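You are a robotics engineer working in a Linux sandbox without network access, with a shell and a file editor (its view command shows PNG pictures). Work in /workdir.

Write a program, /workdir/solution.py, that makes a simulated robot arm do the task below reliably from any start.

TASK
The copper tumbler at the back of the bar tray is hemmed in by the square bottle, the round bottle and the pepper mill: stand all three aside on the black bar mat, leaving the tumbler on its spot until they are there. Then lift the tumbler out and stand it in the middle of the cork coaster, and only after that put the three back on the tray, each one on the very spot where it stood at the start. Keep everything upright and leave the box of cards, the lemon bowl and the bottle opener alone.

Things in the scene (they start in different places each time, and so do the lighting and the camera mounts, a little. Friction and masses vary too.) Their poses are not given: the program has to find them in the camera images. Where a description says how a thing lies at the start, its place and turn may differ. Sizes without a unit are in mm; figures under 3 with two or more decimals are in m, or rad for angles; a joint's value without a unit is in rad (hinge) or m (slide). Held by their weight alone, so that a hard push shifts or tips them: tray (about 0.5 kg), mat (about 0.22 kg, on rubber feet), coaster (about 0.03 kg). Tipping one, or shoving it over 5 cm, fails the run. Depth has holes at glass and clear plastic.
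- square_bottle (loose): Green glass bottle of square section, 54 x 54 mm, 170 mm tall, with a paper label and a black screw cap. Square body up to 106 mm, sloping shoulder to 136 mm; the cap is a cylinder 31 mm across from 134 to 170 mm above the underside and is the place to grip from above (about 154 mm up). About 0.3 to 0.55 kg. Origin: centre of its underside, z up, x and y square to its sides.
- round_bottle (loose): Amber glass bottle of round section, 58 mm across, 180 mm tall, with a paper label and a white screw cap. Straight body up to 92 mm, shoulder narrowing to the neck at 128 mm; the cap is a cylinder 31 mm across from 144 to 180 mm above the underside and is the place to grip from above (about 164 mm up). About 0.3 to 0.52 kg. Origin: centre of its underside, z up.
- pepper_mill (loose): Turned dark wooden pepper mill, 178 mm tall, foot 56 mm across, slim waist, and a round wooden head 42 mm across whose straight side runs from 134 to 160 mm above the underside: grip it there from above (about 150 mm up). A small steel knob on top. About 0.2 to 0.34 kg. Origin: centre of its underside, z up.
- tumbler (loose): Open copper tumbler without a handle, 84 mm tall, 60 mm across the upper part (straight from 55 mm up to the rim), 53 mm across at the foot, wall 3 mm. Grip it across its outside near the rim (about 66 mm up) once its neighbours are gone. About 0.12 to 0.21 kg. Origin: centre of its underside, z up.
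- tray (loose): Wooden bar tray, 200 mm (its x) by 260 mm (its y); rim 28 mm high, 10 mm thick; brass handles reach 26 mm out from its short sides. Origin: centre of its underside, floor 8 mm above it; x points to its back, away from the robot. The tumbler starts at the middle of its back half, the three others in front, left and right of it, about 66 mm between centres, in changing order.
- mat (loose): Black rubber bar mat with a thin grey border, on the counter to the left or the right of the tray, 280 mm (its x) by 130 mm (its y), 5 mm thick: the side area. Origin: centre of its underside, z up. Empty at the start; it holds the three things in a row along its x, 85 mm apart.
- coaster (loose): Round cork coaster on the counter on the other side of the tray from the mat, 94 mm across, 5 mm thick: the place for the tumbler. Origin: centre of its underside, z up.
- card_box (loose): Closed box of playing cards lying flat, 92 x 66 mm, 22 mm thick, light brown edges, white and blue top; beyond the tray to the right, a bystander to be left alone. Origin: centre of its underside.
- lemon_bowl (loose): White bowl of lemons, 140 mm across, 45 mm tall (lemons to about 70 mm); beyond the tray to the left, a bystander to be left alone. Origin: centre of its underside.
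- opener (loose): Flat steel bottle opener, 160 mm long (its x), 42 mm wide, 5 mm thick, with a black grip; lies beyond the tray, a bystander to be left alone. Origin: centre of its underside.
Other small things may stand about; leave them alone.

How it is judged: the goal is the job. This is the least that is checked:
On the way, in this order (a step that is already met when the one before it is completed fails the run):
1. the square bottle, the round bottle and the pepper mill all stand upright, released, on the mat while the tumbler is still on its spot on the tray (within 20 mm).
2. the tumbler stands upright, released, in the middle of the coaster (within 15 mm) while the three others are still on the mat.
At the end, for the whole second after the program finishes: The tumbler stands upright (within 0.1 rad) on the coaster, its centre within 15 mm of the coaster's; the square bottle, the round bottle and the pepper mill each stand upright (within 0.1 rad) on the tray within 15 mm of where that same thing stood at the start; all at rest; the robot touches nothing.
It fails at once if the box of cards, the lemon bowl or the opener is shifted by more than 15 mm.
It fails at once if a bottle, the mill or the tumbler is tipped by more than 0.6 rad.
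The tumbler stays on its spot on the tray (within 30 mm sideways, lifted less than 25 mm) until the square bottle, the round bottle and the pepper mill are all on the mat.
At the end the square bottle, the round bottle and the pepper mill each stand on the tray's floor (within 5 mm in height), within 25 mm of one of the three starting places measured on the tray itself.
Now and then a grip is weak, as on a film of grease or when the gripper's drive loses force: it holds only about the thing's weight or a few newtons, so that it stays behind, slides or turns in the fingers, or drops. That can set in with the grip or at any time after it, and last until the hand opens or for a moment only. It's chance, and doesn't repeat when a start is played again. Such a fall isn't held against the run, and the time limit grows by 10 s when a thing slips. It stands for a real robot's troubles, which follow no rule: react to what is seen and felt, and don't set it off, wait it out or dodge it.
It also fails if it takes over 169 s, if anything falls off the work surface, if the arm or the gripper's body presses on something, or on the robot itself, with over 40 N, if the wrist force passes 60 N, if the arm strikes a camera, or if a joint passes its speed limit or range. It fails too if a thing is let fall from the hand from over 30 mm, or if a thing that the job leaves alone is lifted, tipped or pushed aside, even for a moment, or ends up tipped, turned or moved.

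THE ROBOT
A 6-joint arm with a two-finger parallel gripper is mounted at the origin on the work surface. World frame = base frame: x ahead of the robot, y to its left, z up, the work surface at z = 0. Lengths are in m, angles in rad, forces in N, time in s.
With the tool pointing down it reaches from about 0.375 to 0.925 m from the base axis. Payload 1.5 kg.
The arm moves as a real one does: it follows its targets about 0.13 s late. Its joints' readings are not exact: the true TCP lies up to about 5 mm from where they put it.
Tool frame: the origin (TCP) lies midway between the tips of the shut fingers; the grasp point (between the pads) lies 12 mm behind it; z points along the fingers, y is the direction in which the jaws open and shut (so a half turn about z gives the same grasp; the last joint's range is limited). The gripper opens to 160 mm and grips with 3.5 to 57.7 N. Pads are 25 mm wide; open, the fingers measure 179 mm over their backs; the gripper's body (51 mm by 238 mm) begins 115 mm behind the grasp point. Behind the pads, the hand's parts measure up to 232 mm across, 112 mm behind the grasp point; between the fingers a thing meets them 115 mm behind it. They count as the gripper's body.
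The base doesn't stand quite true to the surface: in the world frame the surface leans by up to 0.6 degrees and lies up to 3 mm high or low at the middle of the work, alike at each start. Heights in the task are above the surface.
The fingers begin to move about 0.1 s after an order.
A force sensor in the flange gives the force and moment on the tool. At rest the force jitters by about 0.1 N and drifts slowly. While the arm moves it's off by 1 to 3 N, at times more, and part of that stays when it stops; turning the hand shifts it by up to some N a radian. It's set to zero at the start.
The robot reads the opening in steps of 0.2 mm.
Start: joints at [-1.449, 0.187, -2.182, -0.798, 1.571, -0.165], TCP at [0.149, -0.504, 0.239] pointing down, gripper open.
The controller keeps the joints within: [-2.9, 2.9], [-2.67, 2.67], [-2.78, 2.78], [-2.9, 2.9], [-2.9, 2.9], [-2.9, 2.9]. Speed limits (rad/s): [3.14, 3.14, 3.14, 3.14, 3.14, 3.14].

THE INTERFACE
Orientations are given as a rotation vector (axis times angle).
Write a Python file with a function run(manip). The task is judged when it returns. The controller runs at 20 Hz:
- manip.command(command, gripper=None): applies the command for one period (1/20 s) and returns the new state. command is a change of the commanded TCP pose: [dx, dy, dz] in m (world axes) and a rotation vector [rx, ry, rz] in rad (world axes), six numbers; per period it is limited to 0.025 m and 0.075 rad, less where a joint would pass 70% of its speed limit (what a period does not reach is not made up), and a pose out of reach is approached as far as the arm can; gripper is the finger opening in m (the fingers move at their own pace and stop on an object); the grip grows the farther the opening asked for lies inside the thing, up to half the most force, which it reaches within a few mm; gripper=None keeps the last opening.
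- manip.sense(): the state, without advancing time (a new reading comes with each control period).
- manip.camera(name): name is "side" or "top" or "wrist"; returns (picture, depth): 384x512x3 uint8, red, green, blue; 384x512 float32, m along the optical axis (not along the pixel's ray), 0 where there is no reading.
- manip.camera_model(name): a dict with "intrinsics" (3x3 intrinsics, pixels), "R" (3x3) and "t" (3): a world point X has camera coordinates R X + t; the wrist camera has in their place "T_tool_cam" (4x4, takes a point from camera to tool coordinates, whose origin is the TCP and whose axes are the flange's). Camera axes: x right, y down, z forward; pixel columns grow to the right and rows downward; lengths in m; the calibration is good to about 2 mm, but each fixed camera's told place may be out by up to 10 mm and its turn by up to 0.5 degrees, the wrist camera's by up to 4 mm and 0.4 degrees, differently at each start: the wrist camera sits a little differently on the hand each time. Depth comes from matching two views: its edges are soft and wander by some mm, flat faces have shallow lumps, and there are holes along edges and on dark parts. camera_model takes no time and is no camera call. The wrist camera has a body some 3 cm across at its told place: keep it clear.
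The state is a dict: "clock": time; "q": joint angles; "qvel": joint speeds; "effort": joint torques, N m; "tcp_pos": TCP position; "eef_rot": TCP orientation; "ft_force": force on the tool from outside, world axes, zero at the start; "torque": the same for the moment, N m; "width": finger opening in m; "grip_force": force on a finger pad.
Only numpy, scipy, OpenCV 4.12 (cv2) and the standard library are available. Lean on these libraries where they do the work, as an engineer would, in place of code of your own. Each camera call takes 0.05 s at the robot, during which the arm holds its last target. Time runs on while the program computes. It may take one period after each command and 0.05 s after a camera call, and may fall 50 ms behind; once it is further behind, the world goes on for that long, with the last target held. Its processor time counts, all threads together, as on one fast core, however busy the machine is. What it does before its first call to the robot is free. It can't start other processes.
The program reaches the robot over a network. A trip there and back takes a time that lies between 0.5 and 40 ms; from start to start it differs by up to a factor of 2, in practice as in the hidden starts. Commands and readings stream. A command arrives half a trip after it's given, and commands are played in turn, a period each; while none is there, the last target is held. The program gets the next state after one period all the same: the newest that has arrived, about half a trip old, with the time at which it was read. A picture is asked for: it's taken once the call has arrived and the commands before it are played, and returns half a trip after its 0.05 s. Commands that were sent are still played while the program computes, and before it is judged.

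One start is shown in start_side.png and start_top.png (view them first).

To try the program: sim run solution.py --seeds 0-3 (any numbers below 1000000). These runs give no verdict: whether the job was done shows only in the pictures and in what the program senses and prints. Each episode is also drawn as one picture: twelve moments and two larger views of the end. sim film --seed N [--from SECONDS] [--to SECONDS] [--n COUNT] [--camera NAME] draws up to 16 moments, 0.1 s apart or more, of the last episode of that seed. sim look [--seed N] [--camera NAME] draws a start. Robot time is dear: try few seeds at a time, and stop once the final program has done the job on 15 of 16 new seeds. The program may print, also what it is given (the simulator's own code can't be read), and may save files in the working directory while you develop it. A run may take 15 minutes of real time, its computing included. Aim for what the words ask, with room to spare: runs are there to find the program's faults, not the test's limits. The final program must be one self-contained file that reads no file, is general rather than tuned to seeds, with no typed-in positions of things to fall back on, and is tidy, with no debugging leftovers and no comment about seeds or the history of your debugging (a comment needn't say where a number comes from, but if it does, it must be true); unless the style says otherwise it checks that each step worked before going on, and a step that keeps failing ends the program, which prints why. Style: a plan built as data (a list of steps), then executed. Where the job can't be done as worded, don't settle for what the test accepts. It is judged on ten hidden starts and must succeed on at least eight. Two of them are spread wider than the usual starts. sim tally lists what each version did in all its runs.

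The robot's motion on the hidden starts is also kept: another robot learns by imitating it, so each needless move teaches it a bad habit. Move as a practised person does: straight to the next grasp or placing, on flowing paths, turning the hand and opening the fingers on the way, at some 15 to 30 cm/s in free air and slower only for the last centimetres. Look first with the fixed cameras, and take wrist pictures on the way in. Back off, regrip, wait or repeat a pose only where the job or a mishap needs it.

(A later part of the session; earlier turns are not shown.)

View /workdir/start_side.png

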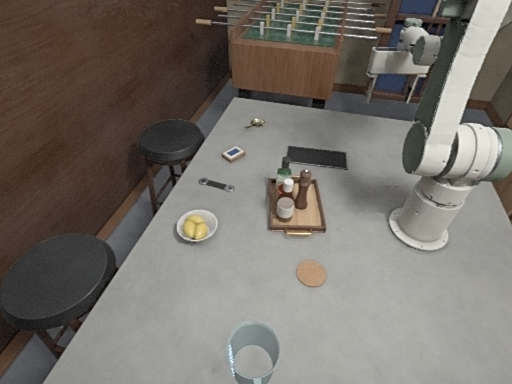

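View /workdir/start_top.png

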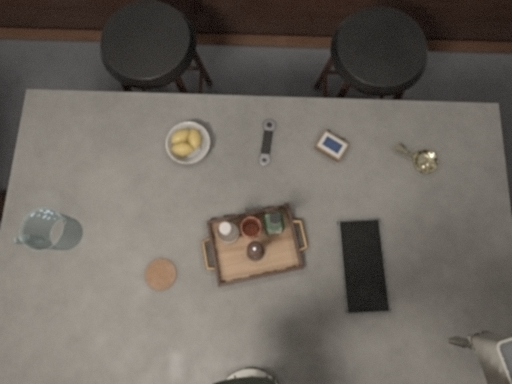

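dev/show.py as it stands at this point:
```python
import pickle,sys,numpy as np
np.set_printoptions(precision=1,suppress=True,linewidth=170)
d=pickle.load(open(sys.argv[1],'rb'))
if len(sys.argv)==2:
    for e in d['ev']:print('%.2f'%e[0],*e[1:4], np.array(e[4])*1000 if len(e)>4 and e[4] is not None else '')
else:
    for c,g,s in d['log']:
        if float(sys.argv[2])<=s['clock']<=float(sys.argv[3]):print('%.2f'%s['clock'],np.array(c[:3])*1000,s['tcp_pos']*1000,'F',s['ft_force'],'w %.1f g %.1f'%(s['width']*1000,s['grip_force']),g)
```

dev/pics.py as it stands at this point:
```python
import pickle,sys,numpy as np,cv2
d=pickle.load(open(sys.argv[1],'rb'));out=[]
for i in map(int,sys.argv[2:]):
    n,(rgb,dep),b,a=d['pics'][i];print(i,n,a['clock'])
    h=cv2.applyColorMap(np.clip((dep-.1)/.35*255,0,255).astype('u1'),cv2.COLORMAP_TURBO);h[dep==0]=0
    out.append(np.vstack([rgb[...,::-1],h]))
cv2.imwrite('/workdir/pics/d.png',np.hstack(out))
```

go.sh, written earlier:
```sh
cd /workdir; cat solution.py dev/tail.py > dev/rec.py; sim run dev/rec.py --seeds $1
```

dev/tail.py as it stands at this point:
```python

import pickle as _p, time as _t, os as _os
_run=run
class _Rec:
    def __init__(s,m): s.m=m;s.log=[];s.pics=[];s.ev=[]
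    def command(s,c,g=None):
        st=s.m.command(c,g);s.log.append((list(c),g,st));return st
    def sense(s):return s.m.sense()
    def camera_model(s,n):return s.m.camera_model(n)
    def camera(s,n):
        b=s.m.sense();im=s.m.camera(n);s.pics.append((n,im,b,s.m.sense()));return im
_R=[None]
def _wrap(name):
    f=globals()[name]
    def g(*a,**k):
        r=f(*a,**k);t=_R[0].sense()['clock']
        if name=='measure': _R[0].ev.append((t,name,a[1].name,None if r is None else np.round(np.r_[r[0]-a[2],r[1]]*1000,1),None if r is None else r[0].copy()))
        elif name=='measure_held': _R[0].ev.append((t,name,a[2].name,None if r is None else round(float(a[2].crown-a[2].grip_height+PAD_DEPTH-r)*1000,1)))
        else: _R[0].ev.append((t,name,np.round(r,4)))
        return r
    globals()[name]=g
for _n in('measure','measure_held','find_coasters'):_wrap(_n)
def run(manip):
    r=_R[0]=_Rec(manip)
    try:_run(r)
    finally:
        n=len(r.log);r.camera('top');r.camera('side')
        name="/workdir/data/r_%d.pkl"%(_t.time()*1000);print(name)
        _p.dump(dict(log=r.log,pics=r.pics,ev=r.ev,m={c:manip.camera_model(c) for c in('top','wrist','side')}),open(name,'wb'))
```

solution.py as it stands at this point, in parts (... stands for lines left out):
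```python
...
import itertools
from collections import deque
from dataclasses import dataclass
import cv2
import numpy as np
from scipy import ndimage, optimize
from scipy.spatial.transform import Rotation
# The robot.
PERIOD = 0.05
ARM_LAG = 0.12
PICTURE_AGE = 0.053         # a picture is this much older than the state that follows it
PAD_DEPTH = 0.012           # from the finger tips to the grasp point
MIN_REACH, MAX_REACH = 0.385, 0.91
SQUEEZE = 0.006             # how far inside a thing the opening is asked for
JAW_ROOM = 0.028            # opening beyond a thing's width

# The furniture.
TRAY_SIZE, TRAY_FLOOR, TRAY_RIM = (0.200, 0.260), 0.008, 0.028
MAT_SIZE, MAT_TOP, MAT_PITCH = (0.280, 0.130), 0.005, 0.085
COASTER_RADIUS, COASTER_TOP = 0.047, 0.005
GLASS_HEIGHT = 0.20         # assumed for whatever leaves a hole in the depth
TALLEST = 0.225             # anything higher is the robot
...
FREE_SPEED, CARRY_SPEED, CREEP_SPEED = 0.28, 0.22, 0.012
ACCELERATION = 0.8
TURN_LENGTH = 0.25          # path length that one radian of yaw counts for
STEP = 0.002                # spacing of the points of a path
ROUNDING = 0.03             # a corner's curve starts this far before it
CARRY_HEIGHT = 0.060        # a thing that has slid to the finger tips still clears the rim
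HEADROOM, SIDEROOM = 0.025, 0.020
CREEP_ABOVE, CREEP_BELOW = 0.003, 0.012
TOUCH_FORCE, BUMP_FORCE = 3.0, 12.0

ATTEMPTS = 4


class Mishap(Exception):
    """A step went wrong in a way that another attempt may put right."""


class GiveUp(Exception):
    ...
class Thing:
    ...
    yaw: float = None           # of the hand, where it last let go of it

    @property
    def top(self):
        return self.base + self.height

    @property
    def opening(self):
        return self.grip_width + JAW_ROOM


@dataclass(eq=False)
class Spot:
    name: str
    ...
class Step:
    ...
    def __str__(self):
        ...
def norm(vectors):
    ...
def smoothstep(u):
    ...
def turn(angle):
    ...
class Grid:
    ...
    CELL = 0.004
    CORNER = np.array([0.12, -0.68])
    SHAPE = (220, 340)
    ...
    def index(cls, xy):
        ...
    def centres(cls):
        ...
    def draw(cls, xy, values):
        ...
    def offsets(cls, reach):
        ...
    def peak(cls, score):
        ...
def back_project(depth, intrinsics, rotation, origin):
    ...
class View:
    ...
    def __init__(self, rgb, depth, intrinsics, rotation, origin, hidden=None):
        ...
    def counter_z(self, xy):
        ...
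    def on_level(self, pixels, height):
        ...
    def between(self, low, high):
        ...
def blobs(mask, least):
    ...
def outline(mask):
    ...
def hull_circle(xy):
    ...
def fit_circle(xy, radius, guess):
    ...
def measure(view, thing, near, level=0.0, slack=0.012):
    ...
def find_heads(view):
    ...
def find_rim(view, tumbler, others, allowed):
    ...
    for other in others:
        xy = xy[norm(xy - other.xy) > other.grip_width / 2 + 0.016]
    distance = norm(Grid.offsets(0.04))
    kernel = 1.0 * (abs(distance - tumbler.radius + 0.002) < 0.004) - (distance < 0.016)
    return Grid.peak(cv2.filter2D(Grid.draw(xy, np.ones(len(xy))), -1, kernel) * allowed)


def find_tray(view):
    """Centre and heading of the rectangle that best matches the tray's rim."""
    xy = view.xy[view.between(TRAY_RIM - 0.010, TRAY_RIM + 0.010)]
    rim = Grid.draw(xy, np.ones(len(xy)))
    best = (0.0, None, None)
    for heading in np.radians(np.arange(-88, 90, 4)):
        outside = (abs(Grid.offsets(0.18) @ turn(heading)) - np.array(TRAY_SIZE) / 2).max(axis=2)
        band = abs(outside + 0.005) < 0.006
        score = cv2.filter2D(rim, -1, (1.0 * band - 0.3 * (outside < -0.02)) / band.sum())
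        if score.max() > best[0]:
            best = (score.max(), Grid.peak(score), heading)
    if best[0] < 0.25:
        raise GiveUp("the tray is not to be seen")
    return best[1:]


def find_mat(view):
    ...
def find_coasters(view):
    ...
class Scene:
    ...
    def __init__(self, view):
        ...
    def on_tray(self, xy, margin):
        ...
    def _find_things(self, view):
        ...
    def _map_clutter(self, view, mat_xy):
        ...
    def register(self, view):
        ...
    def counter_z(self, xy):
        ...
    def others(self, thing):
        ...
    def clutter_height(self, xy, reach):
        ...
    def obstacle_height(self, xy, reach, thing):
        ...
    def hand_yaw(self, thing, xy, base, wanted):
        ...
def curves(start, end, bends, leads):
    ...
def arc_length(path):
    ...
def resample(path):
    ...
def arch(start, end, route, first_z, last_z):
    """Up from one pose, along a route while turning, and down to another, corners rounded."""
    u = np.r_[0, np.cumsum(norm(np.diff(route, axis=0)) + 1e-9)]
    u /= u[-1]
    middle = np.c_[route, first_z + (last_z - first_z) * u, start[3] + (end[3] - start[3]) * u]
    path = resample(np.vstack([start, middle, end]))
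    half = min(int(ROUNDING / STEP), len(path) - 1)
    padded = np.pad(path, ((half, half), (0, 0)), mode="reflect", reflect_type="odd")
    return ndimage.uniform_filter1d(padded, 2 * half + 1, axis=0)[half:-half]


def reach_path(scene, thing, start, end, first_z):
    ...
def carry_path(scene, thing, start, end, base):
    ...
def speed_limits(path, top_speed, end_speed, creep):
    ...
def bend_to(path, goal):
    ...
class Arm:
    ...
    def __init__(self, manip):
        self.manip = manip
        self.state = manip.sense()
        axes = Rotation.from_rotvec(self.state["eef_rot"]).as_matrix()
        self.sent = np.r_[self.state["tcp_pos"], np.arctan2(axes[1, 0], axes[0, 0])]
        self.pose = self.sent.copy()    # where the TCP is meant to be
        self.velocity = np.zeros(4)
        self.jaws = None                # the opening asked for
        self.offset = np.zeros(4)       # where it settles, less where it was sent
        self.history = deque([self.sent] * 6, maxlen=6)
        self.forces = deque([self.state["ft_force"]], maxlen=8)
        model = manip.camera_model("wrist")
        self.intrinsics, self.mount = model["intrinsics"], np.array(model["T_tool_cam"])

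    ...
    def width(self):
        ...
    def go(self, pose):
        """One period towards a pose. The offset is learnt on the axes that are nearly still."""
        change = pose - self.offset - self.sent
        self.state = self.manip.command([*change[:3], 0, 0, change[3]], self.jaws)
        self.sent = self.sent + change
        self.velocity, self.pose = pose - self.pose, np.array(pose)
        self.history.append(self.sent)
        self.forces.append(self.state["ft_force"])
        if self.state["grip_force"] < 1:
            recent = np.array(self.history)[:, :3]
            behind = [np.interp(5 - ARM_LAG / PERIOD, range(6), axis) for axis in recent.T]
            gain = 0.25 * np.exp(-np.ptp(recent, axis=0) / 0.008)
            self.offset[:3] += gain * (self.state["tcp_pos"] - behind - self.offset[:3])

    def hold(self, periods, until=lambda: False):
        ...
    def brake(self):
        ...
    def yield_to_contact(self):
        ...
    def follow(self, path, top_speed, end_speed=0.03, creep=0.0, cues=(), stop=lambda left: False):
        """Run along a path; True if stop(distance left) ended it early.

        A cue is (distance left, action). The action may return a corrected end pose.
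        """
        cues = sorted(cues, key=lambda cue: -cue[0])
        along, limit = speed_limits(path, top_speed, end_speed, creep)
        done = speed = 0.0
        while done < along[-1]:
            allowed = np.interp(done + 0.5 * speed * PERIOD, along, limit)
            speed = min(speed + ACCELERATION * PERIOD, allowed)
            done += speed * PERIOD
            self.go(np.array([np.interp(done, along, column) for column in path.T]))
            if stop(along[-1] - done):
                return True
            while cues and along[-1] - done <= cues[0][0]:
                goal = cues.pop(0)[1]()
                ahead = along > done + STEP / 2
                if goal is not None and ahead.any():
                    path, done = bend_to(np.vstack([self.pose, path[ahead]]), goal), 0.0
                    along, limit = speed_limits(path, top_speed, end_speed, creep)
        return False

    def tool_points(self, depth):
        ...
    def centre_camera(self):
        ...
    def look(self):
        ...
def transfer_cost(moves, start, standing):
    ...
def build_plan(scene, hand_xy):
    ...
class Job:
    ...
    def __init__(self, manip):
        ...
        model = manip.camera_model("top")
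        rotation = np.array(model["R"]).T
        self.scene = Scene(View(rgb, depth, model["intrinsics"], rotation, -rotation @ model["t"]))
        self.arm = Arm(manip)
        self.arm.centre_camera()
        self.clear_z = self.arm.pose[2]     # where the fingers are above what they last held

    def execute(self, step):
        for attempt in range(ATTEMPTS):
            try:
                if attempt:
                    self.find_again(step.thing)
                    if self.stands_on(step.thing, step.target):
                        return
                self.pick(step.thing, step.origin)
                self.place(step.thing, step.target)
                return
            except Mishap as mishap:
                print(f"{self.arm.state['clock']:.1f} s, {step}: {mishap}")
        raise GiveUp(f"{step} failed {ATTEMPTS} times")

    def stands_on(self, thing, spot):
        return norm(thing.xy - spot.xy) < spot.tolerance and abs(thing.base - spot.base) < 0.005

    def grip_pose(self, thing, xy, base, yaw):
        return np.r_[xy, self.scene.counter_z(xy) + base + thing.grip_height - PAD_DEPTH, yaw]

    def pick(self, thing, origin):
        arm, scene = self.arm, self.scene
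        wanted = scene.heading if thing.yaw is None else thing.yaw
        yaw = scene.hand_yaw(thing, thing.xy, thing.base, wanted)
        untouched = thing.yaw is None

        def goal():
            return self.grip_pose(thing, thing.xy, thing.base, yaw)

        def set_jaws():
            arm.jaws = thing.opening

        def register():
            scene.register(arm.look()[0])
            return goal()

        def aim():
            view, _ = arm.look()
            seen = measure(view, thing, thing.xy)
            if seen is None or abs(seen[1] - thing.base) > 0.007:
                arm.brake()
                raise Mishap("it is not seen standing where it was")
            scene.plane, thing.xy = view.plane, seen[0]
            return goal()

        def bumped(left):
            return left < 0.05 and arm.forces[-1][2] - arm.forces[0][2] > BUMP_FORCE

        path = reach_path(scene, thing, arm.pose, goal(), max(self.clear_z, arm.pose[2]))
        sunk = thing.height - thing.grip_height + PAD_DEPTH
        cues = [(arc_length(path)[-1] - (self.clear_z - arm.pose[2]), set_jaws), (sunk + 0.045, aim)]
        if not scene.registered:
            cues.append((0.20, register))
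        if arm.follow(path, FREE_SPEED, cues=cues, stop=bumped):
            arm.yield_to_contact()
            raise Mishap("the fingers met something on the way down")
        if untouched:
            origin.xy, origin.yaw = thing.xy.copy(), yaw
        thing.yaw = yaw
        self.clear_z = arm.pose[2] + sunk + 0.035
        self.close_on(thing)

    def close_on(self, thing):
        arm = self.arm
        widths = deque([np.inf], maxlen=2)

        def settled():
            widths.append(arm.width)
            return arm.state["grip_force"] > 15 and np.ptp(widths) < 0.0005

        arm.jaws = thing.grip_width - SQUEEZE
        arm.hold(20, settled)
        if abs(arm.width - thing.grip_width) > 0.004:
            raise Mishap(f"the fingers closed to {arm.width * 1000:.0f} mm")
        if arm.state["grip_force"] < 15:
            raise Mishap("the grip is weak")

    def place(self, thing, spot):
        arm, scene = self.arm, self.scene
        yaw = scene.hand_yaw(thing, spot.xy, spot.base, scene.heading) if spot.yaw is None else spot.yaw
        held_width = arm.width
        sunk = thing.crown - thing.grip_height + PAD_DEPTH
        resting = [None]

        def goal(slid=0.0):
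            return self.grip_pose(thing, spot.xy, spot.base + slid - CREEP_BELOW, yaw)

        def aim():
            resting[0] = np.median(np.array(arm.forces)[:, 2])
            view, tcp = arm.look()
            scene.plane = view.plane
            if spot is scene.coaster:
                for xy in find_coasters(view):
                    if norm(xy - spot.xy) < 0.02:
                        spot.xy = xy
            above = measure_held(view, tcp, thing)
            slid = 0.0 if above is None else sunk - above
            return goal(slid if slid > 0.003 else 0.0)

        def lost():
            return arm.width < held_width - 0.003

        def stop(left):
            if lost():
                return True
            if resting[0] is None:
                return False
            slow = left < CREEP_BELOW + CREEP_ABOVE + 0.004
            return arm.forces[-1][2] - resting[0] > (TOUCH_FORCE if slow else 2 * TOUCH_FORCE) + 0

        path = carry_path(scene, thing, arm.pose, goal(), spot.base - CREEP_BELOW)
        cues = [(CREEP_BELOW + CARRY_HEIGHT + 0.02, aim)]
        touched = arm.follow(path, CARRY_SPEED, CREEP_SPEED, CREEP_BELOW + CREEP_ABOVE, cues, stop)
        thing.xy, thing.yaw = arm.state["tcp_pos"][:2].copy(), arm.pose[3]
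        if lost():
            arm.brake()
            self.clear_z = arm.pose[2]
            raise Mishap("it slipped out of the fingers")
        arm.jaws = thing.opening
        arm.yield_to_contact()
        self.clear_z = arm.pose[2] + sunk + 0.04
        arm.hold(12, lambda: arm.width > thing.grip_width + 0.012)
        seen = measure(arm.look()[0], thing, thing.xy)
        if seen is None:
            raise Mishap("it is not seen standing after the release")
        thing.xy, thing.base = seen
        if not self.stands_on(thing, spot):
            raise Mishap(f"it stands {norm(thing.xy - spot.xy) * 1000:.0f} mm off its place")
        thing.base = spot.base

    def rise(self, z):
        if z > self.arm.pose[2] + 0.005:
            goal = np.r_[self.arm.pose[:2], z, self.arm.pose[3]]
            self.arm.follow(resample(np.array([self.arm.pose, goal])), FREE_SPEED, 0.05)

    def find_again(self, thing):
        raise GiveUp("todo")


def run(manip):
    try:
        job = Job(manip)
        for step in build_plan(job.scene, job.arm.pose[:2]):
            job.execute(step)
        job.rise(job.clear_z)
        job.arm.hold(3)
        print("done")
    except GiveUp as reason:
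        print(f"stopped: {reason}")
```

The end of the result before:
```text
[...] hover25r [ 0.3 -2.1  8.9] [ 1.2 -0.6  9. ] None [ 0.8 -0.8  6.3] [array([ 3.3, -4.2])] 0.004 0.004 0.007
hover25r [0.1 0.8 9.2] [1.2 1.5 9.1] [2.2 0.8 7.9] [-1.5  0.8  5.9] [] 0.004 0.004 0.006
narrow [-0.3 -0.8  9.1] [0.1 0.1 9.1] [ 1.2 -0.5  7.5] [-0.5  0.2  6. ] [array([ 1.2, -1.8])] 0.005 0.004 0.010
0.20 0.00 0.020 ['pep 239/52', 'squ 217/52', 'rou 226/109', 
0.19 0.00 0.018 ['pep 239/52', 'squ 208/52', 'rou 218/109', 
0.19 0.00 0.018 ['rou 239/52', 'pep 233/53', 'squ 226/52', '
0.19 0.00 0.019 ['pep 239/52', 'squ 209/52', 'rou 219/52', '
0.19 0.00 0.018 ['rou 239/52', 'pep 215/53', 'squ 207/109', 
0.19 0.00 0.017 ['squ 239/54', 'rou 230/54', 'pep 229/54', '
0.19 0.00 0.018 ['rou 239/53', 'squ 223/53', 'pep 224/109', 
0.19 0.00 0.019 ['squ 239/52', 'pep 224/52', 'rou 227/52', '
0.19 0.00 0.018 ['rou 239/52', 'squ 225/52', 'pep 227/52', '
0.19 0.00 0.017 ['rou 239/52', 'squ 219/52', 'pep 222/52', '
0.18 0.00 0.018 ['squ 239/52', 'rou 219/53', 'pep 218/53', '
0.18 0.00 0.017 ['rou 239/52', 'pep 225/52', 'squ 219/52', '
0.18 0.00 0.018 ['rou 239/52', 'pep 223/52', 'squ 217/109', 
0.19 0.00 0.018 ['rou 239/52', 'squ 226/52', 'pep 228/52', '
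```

```bash
cd /workdir; python3 - <<'E'
s=open('/workdir/solution.py').read()
def rep(a,b):
    global s
    assert s.count(a)==1,a
    s=s.replace(a,b)
def span(a,b,c):
    global s
    i=s.index(a);j=s.index(b,i);s=s[:i]+c+s[j:]
rep("""    return ndimage.uniform_filter1d(padded, 2 * half + 1, axis=0)[half:-half]""","""    return resample(ndimage.uniform_filter1d(padded, 2 * half + 1, axis=0)[half:-half])""")
rep("""        if self.state["grip_force"] < 1:
            recent""","""        self.offset_known |= self.state["grip_force"] > 1
        if not self.offset_known:
            recent""")
rep("""One period towards a pose. The offset is learnt on the axes that are nearly still.""","""One period towards a pose. Up to the first grip, the offset is learnt on the still axes.""")
rep("""        self.history = deque""","""        self.offset_known = False
        self.history = deque""")
rep("""speed = min(speed + ACCELERATION * PERIOD, allowed)""","""speed = min(speed + min(ACCELERATION * PERIOD, 0.015 + 0.5 * speed), allowed)""")
span("    def execute(self","def run(",'''    def execute(self, step):
        for attempt in range(ATTEMPTS):
            try:
                if attempt:
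                    self.find_again(step.thing)
                    if self.stands_on(step.thing, step.target):
                        return
                self.pick(step.thing, step.origin)
                self.place(step.thing, step.target)
                return
            except Mishap as mishap:
                print(f"{self.arm.state['clock']:.1f} s, {step}: {mishap}")
        raise GiveUp(f"{step} failed {ATTEMPTS} times")

    def stands_on(self, thing, spot):
        return norm(thing.xy - spot.xy) < spot.tolerance and abs(thing.base - spot.base) < 0.006

    def grip_pose(self, thing, xy, base, yaw):
        return np.r_[xy, self.scene.counter_z(xy) + base + thing.grip_height - PAD_DEPTH, yaw]

    def pick(self, thing, origin):
        """Reach for a thing, aiming with the wrist camera on the way, and grip it."""
        arm, scene = self.arm, self.scene
        untouched = thing.yaw is None
        yaw = scene.hand_yaw(thing, thing.xy, thing.base, scene.heading if untouched else thing.yaw)

        def goal():
            return self.grip_pose(thing, thing.xy, thing.base, yaw)

        def set_jaws():
            arm.jaws = thing.opening

        def register():
            scene.register(arm.look()[0])
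            return goal()

        def aim():
            view, _ = arm.look()
            seen = measure(view, thing, thing.xy, thing.base)
            if seen is None or abs(seen[1] - thing.base) > 0.008:
                raise Mishap("it is not seen standing where it was")
            scene.plane, thing.xy = view.plane, seen[0]
            return goal()

        def bumped(left):
            return left < 0.05 and arm.forces[-1][2] - arm.forces[0][2] > BUMP_FORCE

        if norm(goal()[:3] - arm.pose[:3]) > 0.005:
            path = reach_path(scene, thing, arm.pose, goal(), max(self.clear_z, arm.pose[2]))
            cues = [(arc_length(path)[-1] - (self.clear_z - arm.pose[2]), set_jaws),
                    (thing.sunk + 0.042, aim)]
            if not scene.registered:
                cues.append((0.20, register))
            if arm.follow(path, FREE_SPEED, cues=cues, stop=bumped):
                arm.yield_to_contact()
                raise Mishap("the fingers met something on the way down")
        if untouched:
            origin.xy, origin.yaw = thing.xy.copy(), yaw
        thing.yaw = yaw
        self.close_on(thing)

    def close_on(self, thing):
        arm = self.arm
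        widths = deque([np.inf], maxlen=2)

        def settled():
            widths.append(arm.width)
            return arm.state["grip_force"] > FIRM_GRIP and np.ptp(widths) < 0.0005

        arm.jaws = thing.grip_width - SQUEEZE
        arm.hold(14, settled)
        if abs(arm.width - thing.grip_width) > 0.004:
            raise Mishap(f"the fingers closed to {arm.width * 1000:.0f} mm")
        if arm.state["grip_force"] < FIRM_GRIP:
            raise Mishap("the grip is weak")

    def place(self, thing, spot):
        """Carry the thing in hand to a spot, lower it until it is felt to stand, and let go."""
        arm, scene = self.arm, self.scene
        yaw = spot.yaw
        if yaw is None:
            yaw = scene.hand_yaw(thing, spot.xy, spot.base, scene.heading)
        held_width = arm.width
        hanging = None      # the vertical force while the thing hangs free

        def goal(slid=0.0):
            return self.grip_pose(thing, spot.xy, spot.base + slid - CREEP_BELOW, yaw)

        def aim():
            nonlocal hanging
            hanging = np.median(np.array(arm.forces)[:, 2])
            view, tcp = arm.look()
            scene.plane = view.plane
            if spot is scene.coaster:
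                spot.xy = next((xy for xy in find_coasters(view) if norm(xy - spot.xy) < 0.02), spot.xy)
            level = tcp[2] - self.grip_pose(thing, tcp[:2], 0.0, yaw)[2]
            seen = measure(view, thing, tcp[:2], level)
            slid = 0.0 if seen is None else level - seen[1]
            return goal(slid if slid > 0.003 else 0.0)

        def lost():
            return arm.width < held_width - 0.003

        def stop(left):
            if hanging is None:
                return lost()
            creeping = left < CREEP_BELOW + CREEP_ABOVE + 0.004
            return lost() or arm.forces[-1][2] - hanging > TOUCH_FORCE * (1 if creeping else 2)

        path = carry_path(scene, thing, arm.pose, goal(), spot.base - CREEP_BELOW)
        cues = [(CREEP_BELOW + CARRY_HEIGHT, aim)]
        arm.follow(path, CARRY_SPEED, CREEP_SPEED, CREEP_BELOW + CREEP_ABOVE, cues, stop)
        thing.xy, thing.yaw = arm.state["tcp_pos"][:2].copy(), arm.pose[3]
        if lost():
            raise Mishap("it slipped out of the fingers")
        arm.jaws = thing.opening
        arm.yield_to_contact()
        arm.hold(12, lambda: arm.width > thing.grip_width + 0.008)
        seen = measure(arm.look()[0], thing, thing.xy, spot.base)
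        if seen is None:
            raise Mishap("it is not seen standing after the release")
        self.note(thing, *seen)
        if not self.stands_on(thing, spot):
            raise Mishap(f"it stands {norm(thing.xy - spot.xy) * 1000:.0f} mm off its place")
        thing.base = spot.base

    def note(self, thing, xy, base):
        thing.xy, thing.base = xy, base
        self.clear_z = self.scene.counter_z(xy) + thing.top + 0.04

    def rise(self, z):
        if z > self.arm.pose[2] + 0.005:
            goal = np.r_[self.arm.pose[:2], z, self.arm.pose[3]]
            self.arm.follow(resample(np.array([self.arm.pose, goal])), FREE_SPEED, 0.05)

    def find_again(self, thing):
        """After a mishap: let go, and look for the thing from here, then from higher up."""
        arm, scene = self.arm, self.scene
        arm.jaws = thing.opening
        arm.brake()
        for height in (0.0, 0.25, 0.32):
            self.rise(scene.counter_z(thing.xy) + height)
            last = None
            for _ in range(4):
                arm.hold(4)
                view, _ = arm.look()
                seen = search(view, thing, scene.others(thing))
                if seen and last and norm(seen[0] - last[0]) < 0.0015:
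                    scene.plane = view.plane
                    self.note(thing, *seen)
                    return
                if not seen and not last and _ is None:
                    break
                last = seen
        raise GiveUp(f"the {thing.name} is not found standing upright")


''')
rep("""                if not seen and not last and _ is None:
                    break
""","")
rep("""    @property
    def opening""",'''    @property
    def sunk(self):
        """How far the finger tips go below its top."""
        return self.height - self.grip_height + PAD_DEPTH

    @property
    def opening''')
rep("JAW_ROOM = 0.028 ","FIRM_GRIP = 15.0\nJAW_ROOM = 0.028 ")
rep("def find_tray(",'''def search(view, thing, others):
    """Like measure, for a thing that may stand some way from where it was last known."""
    if thing.hollow:
        guesses = [find_rim(view, thing, others, norm(Grid.centres() - thing.xy) < SEARCH_RADIUS)]
    else:
        guesses = [xy for xy, _ in find_heads(view) if norm(xy - thing.xy) < SEARCH_RADIUS
                   and all(other.hollow or norm(xy - other.xy) > 0.03 for other in others)]
    for guess in sorted(guesses, key=lambda xy: norm(xy - thing.xy)):
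        seen = measure(view, thing, guess)
        if seen and -0.006 < seen[1] < TRAY_FLOOR + 0.006:
            return seen
    return None


def find_tray(''')
rep("ATTEMPTS = 4","ATTEMPTS = 4\nSEARCH_RADIUS = 0.15")
open('/workdir/solution.py','w').write(s)
s=open('/workdir/dev/tail.py').read()
s=s.replace("'measure_held',","").replace("np.r_[r[0]-a[2],r[1]]","np.r_[r[0]-a[2],r[1]-(a[3] if len(a)>3 else 0)]")
open('/workdir/dev/tail.py','w').write(s)
E
bash dev/go.sh 0-3
```

```text
seed 0: ran (47.52 s, 0.17 s of it while the program computed)
  peaks (forces smoothed over 0.04 s; joint_speed as a share of its limit): {'wrist_N': 11.15, 'joint_speed': 0.35}
  printed:
    28.5 s, round bottle from the mat to the tray: it is not seen standing where it was
    done
    /workdir/data/r_1799222572715.pkl
seed 1: ran (51.37 s, 0.17 s of it while the program computed)
  peaks (forces smoothed over 0.04 s; joint_speed as a share of its limit): {'wrist_N': 12.87, 'joint_speed': 0.37}
  printed:
    30.6 s, round bottle from the mat to the tray: it is not seen standing where it was
    done
    /workdir/data/r_1799222577864.pkl
seed 2: ran (48.13 s, 0.18 s of it while the program computed)
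  peaks (forces smoothed over 0.04 s; joint_speed as a share of its limit): {'wrist_N': 11.73, 'joint_speed': 0.27}
  printed:
    done
    /workdir/data/r_1799222578337.pkl
seed 3: ran (47.38 s, 0.26 s of it while the program computed)
  peaks (forces smoothed over 0.04 s; joint_speed as a share of its limit): {'wrist_N': 8.02, 'joint_speed': 0.22}
  printed:
    done
    /workdir/data/r_1799222571431.pkl
seed 0 drawn, picture: /workdir/pics/film_22_0.png
seed 1 drawn, picture: /workdir/pics/film_22_1.png
seed 2 drawn, picture: /workdir/pics/film_22_2.png
seed 3 drawn, picture: /workdir/pics/film_22_3.png
4 run
```

```bash
cd /workdir; for f in data/r_1799222572715.pkl data/r_1799222571431.pkl; do python3 dev/show.py $f; done; python3 dev/pics.py data/r_1799222572715.pkl 12 13 14 15
```

View /workdir/pics/d.png

View /workdir/pics/film_22_2.png

```text
0.23 measure tumbler [-1.   0.5 -9.8] [531.  -43.5]
0.23 find_coasters [[0.4 0.3]] 
2.88 measure pepper mill [ 1.7  0.1 -0.3] [ 496.5 -102.8]
5.34 measure pepper mill [-2.  -0.3 -0.3] [ 403.6 -270.1]
6.61 measure pepper mill [-2.1 -0.6  0.2] [ 386.7 -306.6]
8.32 measure square bottle [-0.1  1.1  1. ] [463.2 -14. ]
11.09 measure square bottle [-1.3 -0.3  0.2] [ 465.4 -265.5]
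12.31 measure square bottle [-2.4  0.6  1.3] [ 471.4 -301.3]
14.07 measure round bottle [-0.1  2.1  1.1] [552.4  16.9]
17.94 measure round bottle [-1.7  0.1  0.3] [ 303.2 -309.8]
19.06 measure round bottle [-1.9  0.7  1.4] [ 302.  -309.3]
21.07 measure tumbler [ 0.9  0.8 -0.6] [526.1 -43.7]
24.19 find_coasters [[0.4 0.3]] 
24.19 measure tumbler [-0.9 -0.2 -0.2] [419.2 281.4]
25.56 measure tumbler [-0.1  0.1  0.1] [412.1 317.2]
28.48 measure round bottle None 
28.94 measure round bottle [1.3 0.1 6.4] [ 302.8 -309. ]
29.21 measure round bottle [1.  0.1 6.4] [ 303.  -309.1]
29.32 measure round bottle [ 0.   0.  -0.2] [ 303.  -309.1]
32.64 measure round bottle [-1.5 -0.4 -0.2] [517.6  -9.7]
33.90 measure round bottle [-0.5 -0.8  0.8] [552.1  16.3]
35.71 measure square bottle [1.9 2.6 1.2] [ 473.3 -298.8]
38.37 measure square bottle [-2.6 -0.3  1.1] [460.1 -55. ]
39.73 measure square bottle [-1.6 -1.4  0.7] [462.  -15.1]
41.43 measure pepper mill [1.2 2.1 0.3] [ 387.9 -304.5]
43.89 measure pepper mill [-2.1 -0.4  0.2] [ 472.8 -139.6]
45.25 measure pepper mill [-1.8 -2.1 -0.1] [ 495.1 -104.6]
0.23 measure tumbler [-5.2 -0.6  0.5] [654.8 -44.6]
0.23 find_coasters [[0.5 0.3]] 
3.20 measure square bottle [ 0.1 -2.7  1.4] [ 661.4 -105.3]
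5.71 measure square bottle [-0.5 -0.1 -0.3] [ 659.6 -317.7]
6.97 measure square bottle [-1.8  0.3  1.5] [ 659.4 -358.5]
8.72 measure round bottle [ 0.4 -2.1  1.3] [592.2 -45.3]
11.53 measure round bottle [-2.3  0.1  0.4] [ 564.5 -318.1]
12.74 measure round bottle [-3.2  0.7  1.8] [ 572.7 -351.4]
14.75 measure pepper mill [3.4 0.9 0. ] [652.7  28.8]
18.21 measure pepper mill [-1.3 -0.2 -0.6] [ 496.  -311.5]
19.42 measure pepper mill [-1.8 -0.   0.8] [ 489.4 -345.5]
21.43 measure tumbler [ 2.1  0.5 -0.3] [658.6 -39.4]
24.39 find_coasters [[0.5 0.3]] 
24.39 measure tumbler [-0.3 -0.2 -1.1] [534.7 250. ]
25.66 measure tumbler [ 0.2 -0.1  0.3] [525.1 285.2]
28.52 measure pepper mill [1.3 1.  0.2] [ 490.6 -344.5]
31.79 measure pepper mill [-1.8 -0.4  0.1] [632.5  -9.2]
33.21 measure pepper mill [-2.7 -0.1  0.3] [651.1  28.9]
35.27 measure round bottle [1.9 1.7 1.7] [ 574.5 -349.7]
38.04 measure round bottle [-2.9  0.1  1.2] [574.8 -85.4]
39.41 measure round bottle [-2.4 -1.2  1.2] [590.1 -46.2]
41.17 measure square bottle [ 1.4 -0.   1.7] [ 660.7 -358.5]
43.69 measure square bottle [-1.9  0.1  0.9] [ 659.6 -146.3]
45.06 measure square bottle [-1.4  0.2  0.6] [ 660.5 -105. ]
12 wrist 21.075
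13 wrist 24.1917
14 wrist 25.5583
15 wrist 28.475
```

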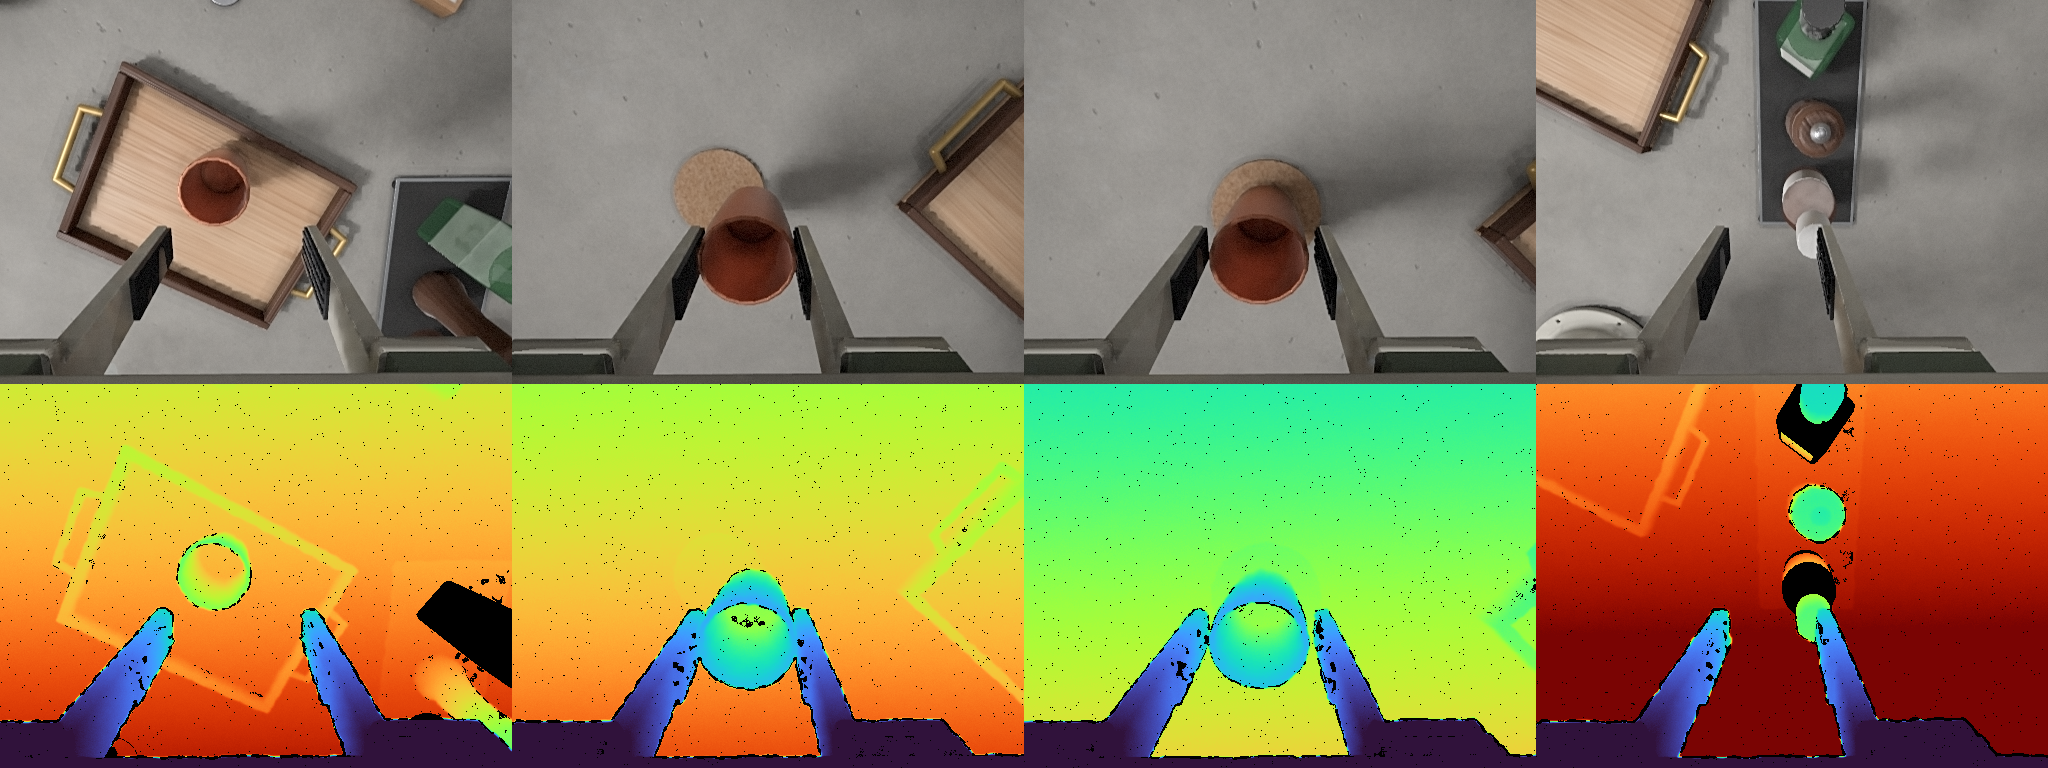

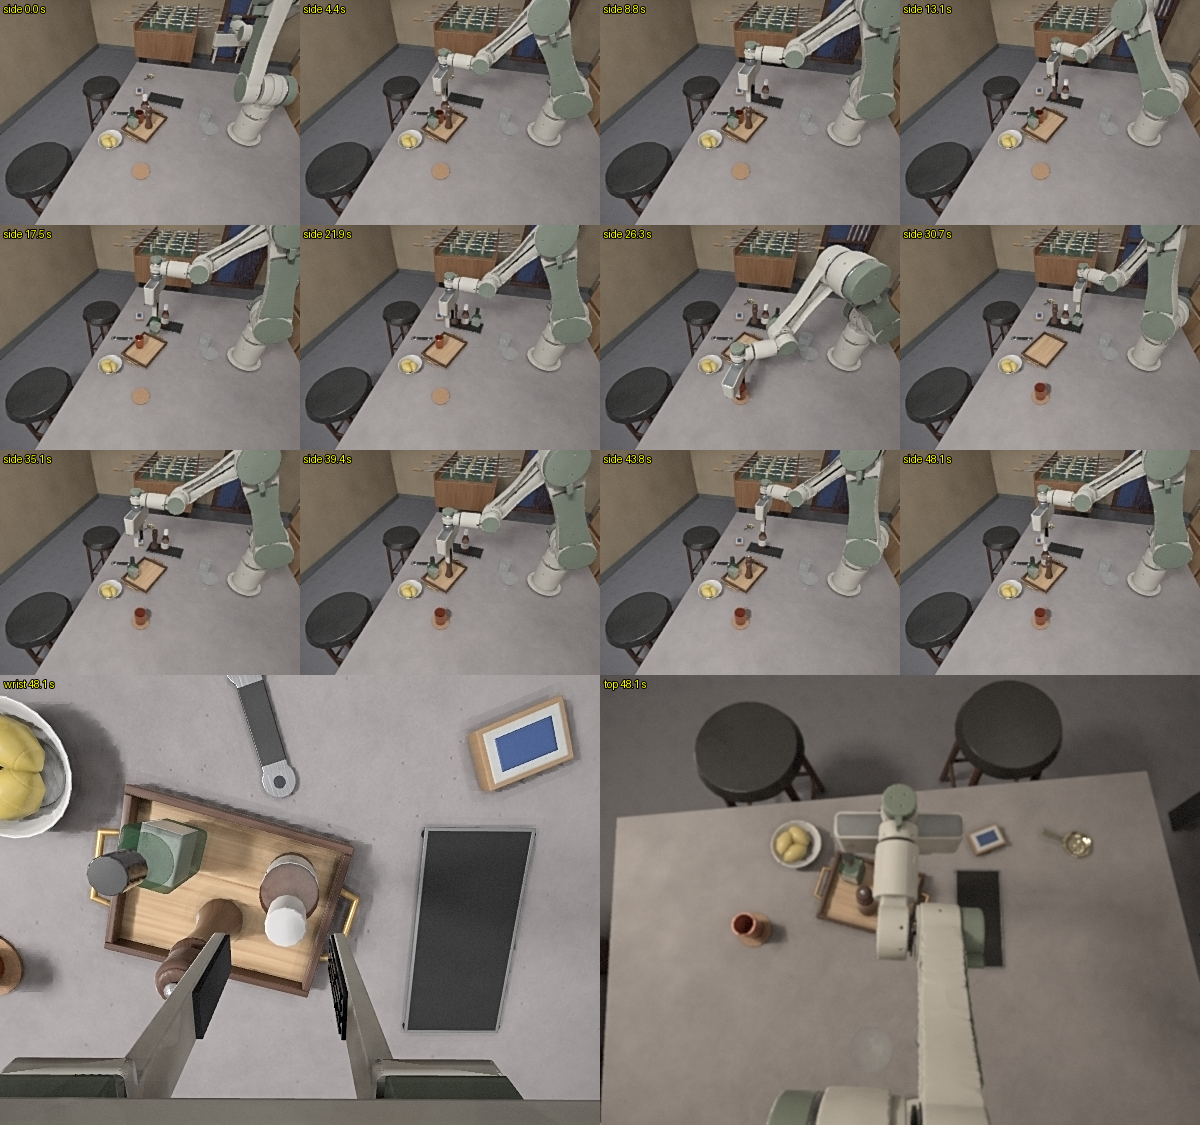

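```bash
cd /workdir; sed -i 's/(thing.sunk + 0.042, aim)/(thing.sunk + 0.03, aim)/' solution.py
python3 - <<'E'
s=open('/workdir/dev/tail.py').read()
s=s.replace("n=len(r.log);r.camera('top')","""for i in range(8):manip.command([0,0,.015,0,0,0])
        p=manip.sense()['tcp_pos'];a=np.arctan2(p[1],p[0]);rr=np.hypot(*p[:2]);cur=p[:2].copy()
        for u in smoothstep(np.linspace(0,1,60)):
            b=a+(-1.25-a)*u;q=(rr+(.52-rr)*u)*np.array([np.cos(b),np.sin(b)]);manip.command([*(q-cur),0,0,0,0]);cur=q
        r.camera('top')""")
s=s.replace("        name=\"/work","""        try:_judge(r,manip.camera_model('top'))
        except Exception as e:print('judge',repr(e))
        name=\"/work""")
s+='''
def _judge(r,m):
    R=m['R'].T;vs=[View(*p[1],m['intrinsics'],R,-R@m['t']) for p in r.pics if p[0]=='top']
    sc=Scene(vs[0]);v=vs[-1];H=[h[0] for h in find_heads(v)]
    o=[round(float(min(norm(h-t.xy) for h in H))*1000,1) for t in sc.three]
    t=measure(v,sc.tumbler,sc.coaster.xy)
    print('END err',o,'tumbler',None if t is None else round(float(norm(t[0]-sc.coaster.xy))*1000,1),'tray',np.round((find_tray(v)[0]-sc.tray_xy)*1000),'mingrip-events',[round(s['clock'],1) for (c,g,s),(c0,g0,s0) in zip(r.log[1:],r.log) if s0['grip_force']>20 and s['grip_force']<20 and s['width']<s0['width']+.0005])
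'''
open('/workdir/dev/tail.py','w').write(s)
E
bash dev/go.sh 4-11 | grep -v drawn
```

```text
seed 4: ran (52.44 s, 0.58 s of it while the program computed)
  peaks (forces smoothed over 0.04 s; joint_speed as a share of its limit): {'wrist_N': 13.22, 'joint_speed': 0.48}
  printed:
    done
    END err [0.7, 1.3, 2.2] tumbler 2.7 tray [0. 0.] mingrip-events []
    /workdir/data/r_1799222667784.pkl
seed 5: ran (52.41 s, 0.56 s of it while the program computed)
  peaks (forces smoothed over 0.04 s; joint_speed as a share of its limit): {'wrist_N': 15.6, 'joint_speed': 0.28}
  printed:
    done
    END err [0.7, 1.4, 1.0] tumbler 2.3 tray [0. 0.] mingrip-events []
    /workdir/data/r_1799222666943.pkl
seed 6: ran (52.4 s, 0.57 s of it while the program computed)
  peaks (forces smoothed over 0.04 s; joint_speed as a share of its limit): {'wrist_N': 9.41, 'joint_speed': 0.27}
  printed:
    done
    END err [2.3, 0.1, 0.5] tumbler 0.3 tray [0. 0.] mingrip-events []
    /workdir/data/r_1799222665179.pkl
seed 7: ran (53.03 s, 0.57 s of it while the program computed)
  peaks (forces smoothed over 0.04 s; joint_speed as a share of its limit): {'wrist_N': 9.46, 'joint_speed': 0.31}
  printed:
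    done
    END err [0.5, 2.5, 2.2] tumbler 1.0 tray [0. 0.] mingrip-events []
    /workdir/data/r_1799222671736.pkl
seed 8: ran (50.48 s, 0.58 s of it while the program computed)
  peaks (forces smoothed over 0.04 s; joint_speed as a share of its limit): {'wrist_N': 8.98, 'joint_speed': 0.3}
  printed:
    done
    END err [3.2, 1.7, 1.3] tumbler 5.9 tray [0. 4.] mingrip-events []
    /workdir/data/r_1799222714994.pkl
seed 9: ran (53.59 s, 0.55 s of it while the program computed)
  peaks (forces smoothed over 0.04 s; joint_speed as a share of its limit): {'wrist_N': 7.59, 'joint_speed': 0.28}
  printed:
    done
    END err [0.7, 2.5, 2.5] tumbler 2.1 tray [0. 0.] mingrip-events []
    /workdir/data/r_1799222719537.pkl
seed 10: ran (53.63 s, 0.62 s of it while the program computed)
  peaks (forces smoothed over 0.04 s; joint_speed as a share of its limit): {'wrist_N': 12.26, 'joint_speed': 0.29}
  printed:
    done
    END err [1.6, 1.8, 1.4] tumbler 0.8 tray [0. 0.] mingrip-events []
    /workdir/data/r_1799222715071.pkl
seed 11: ran (52.73 s, 0.56 s of it while the program computed)
  peaks (forces smoothed over 0.04 s; joint_speed as a share of its limit): {'wrist_N': 8.58, 'joint_speed': 0.26}
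  printed:
    done
    END err [1.0, 0.2, 0.5] tumbler 5.1 tray [0. 0.] mingrip-events []
    /workdir/data/r_1799222726694.pkl
8 run
```

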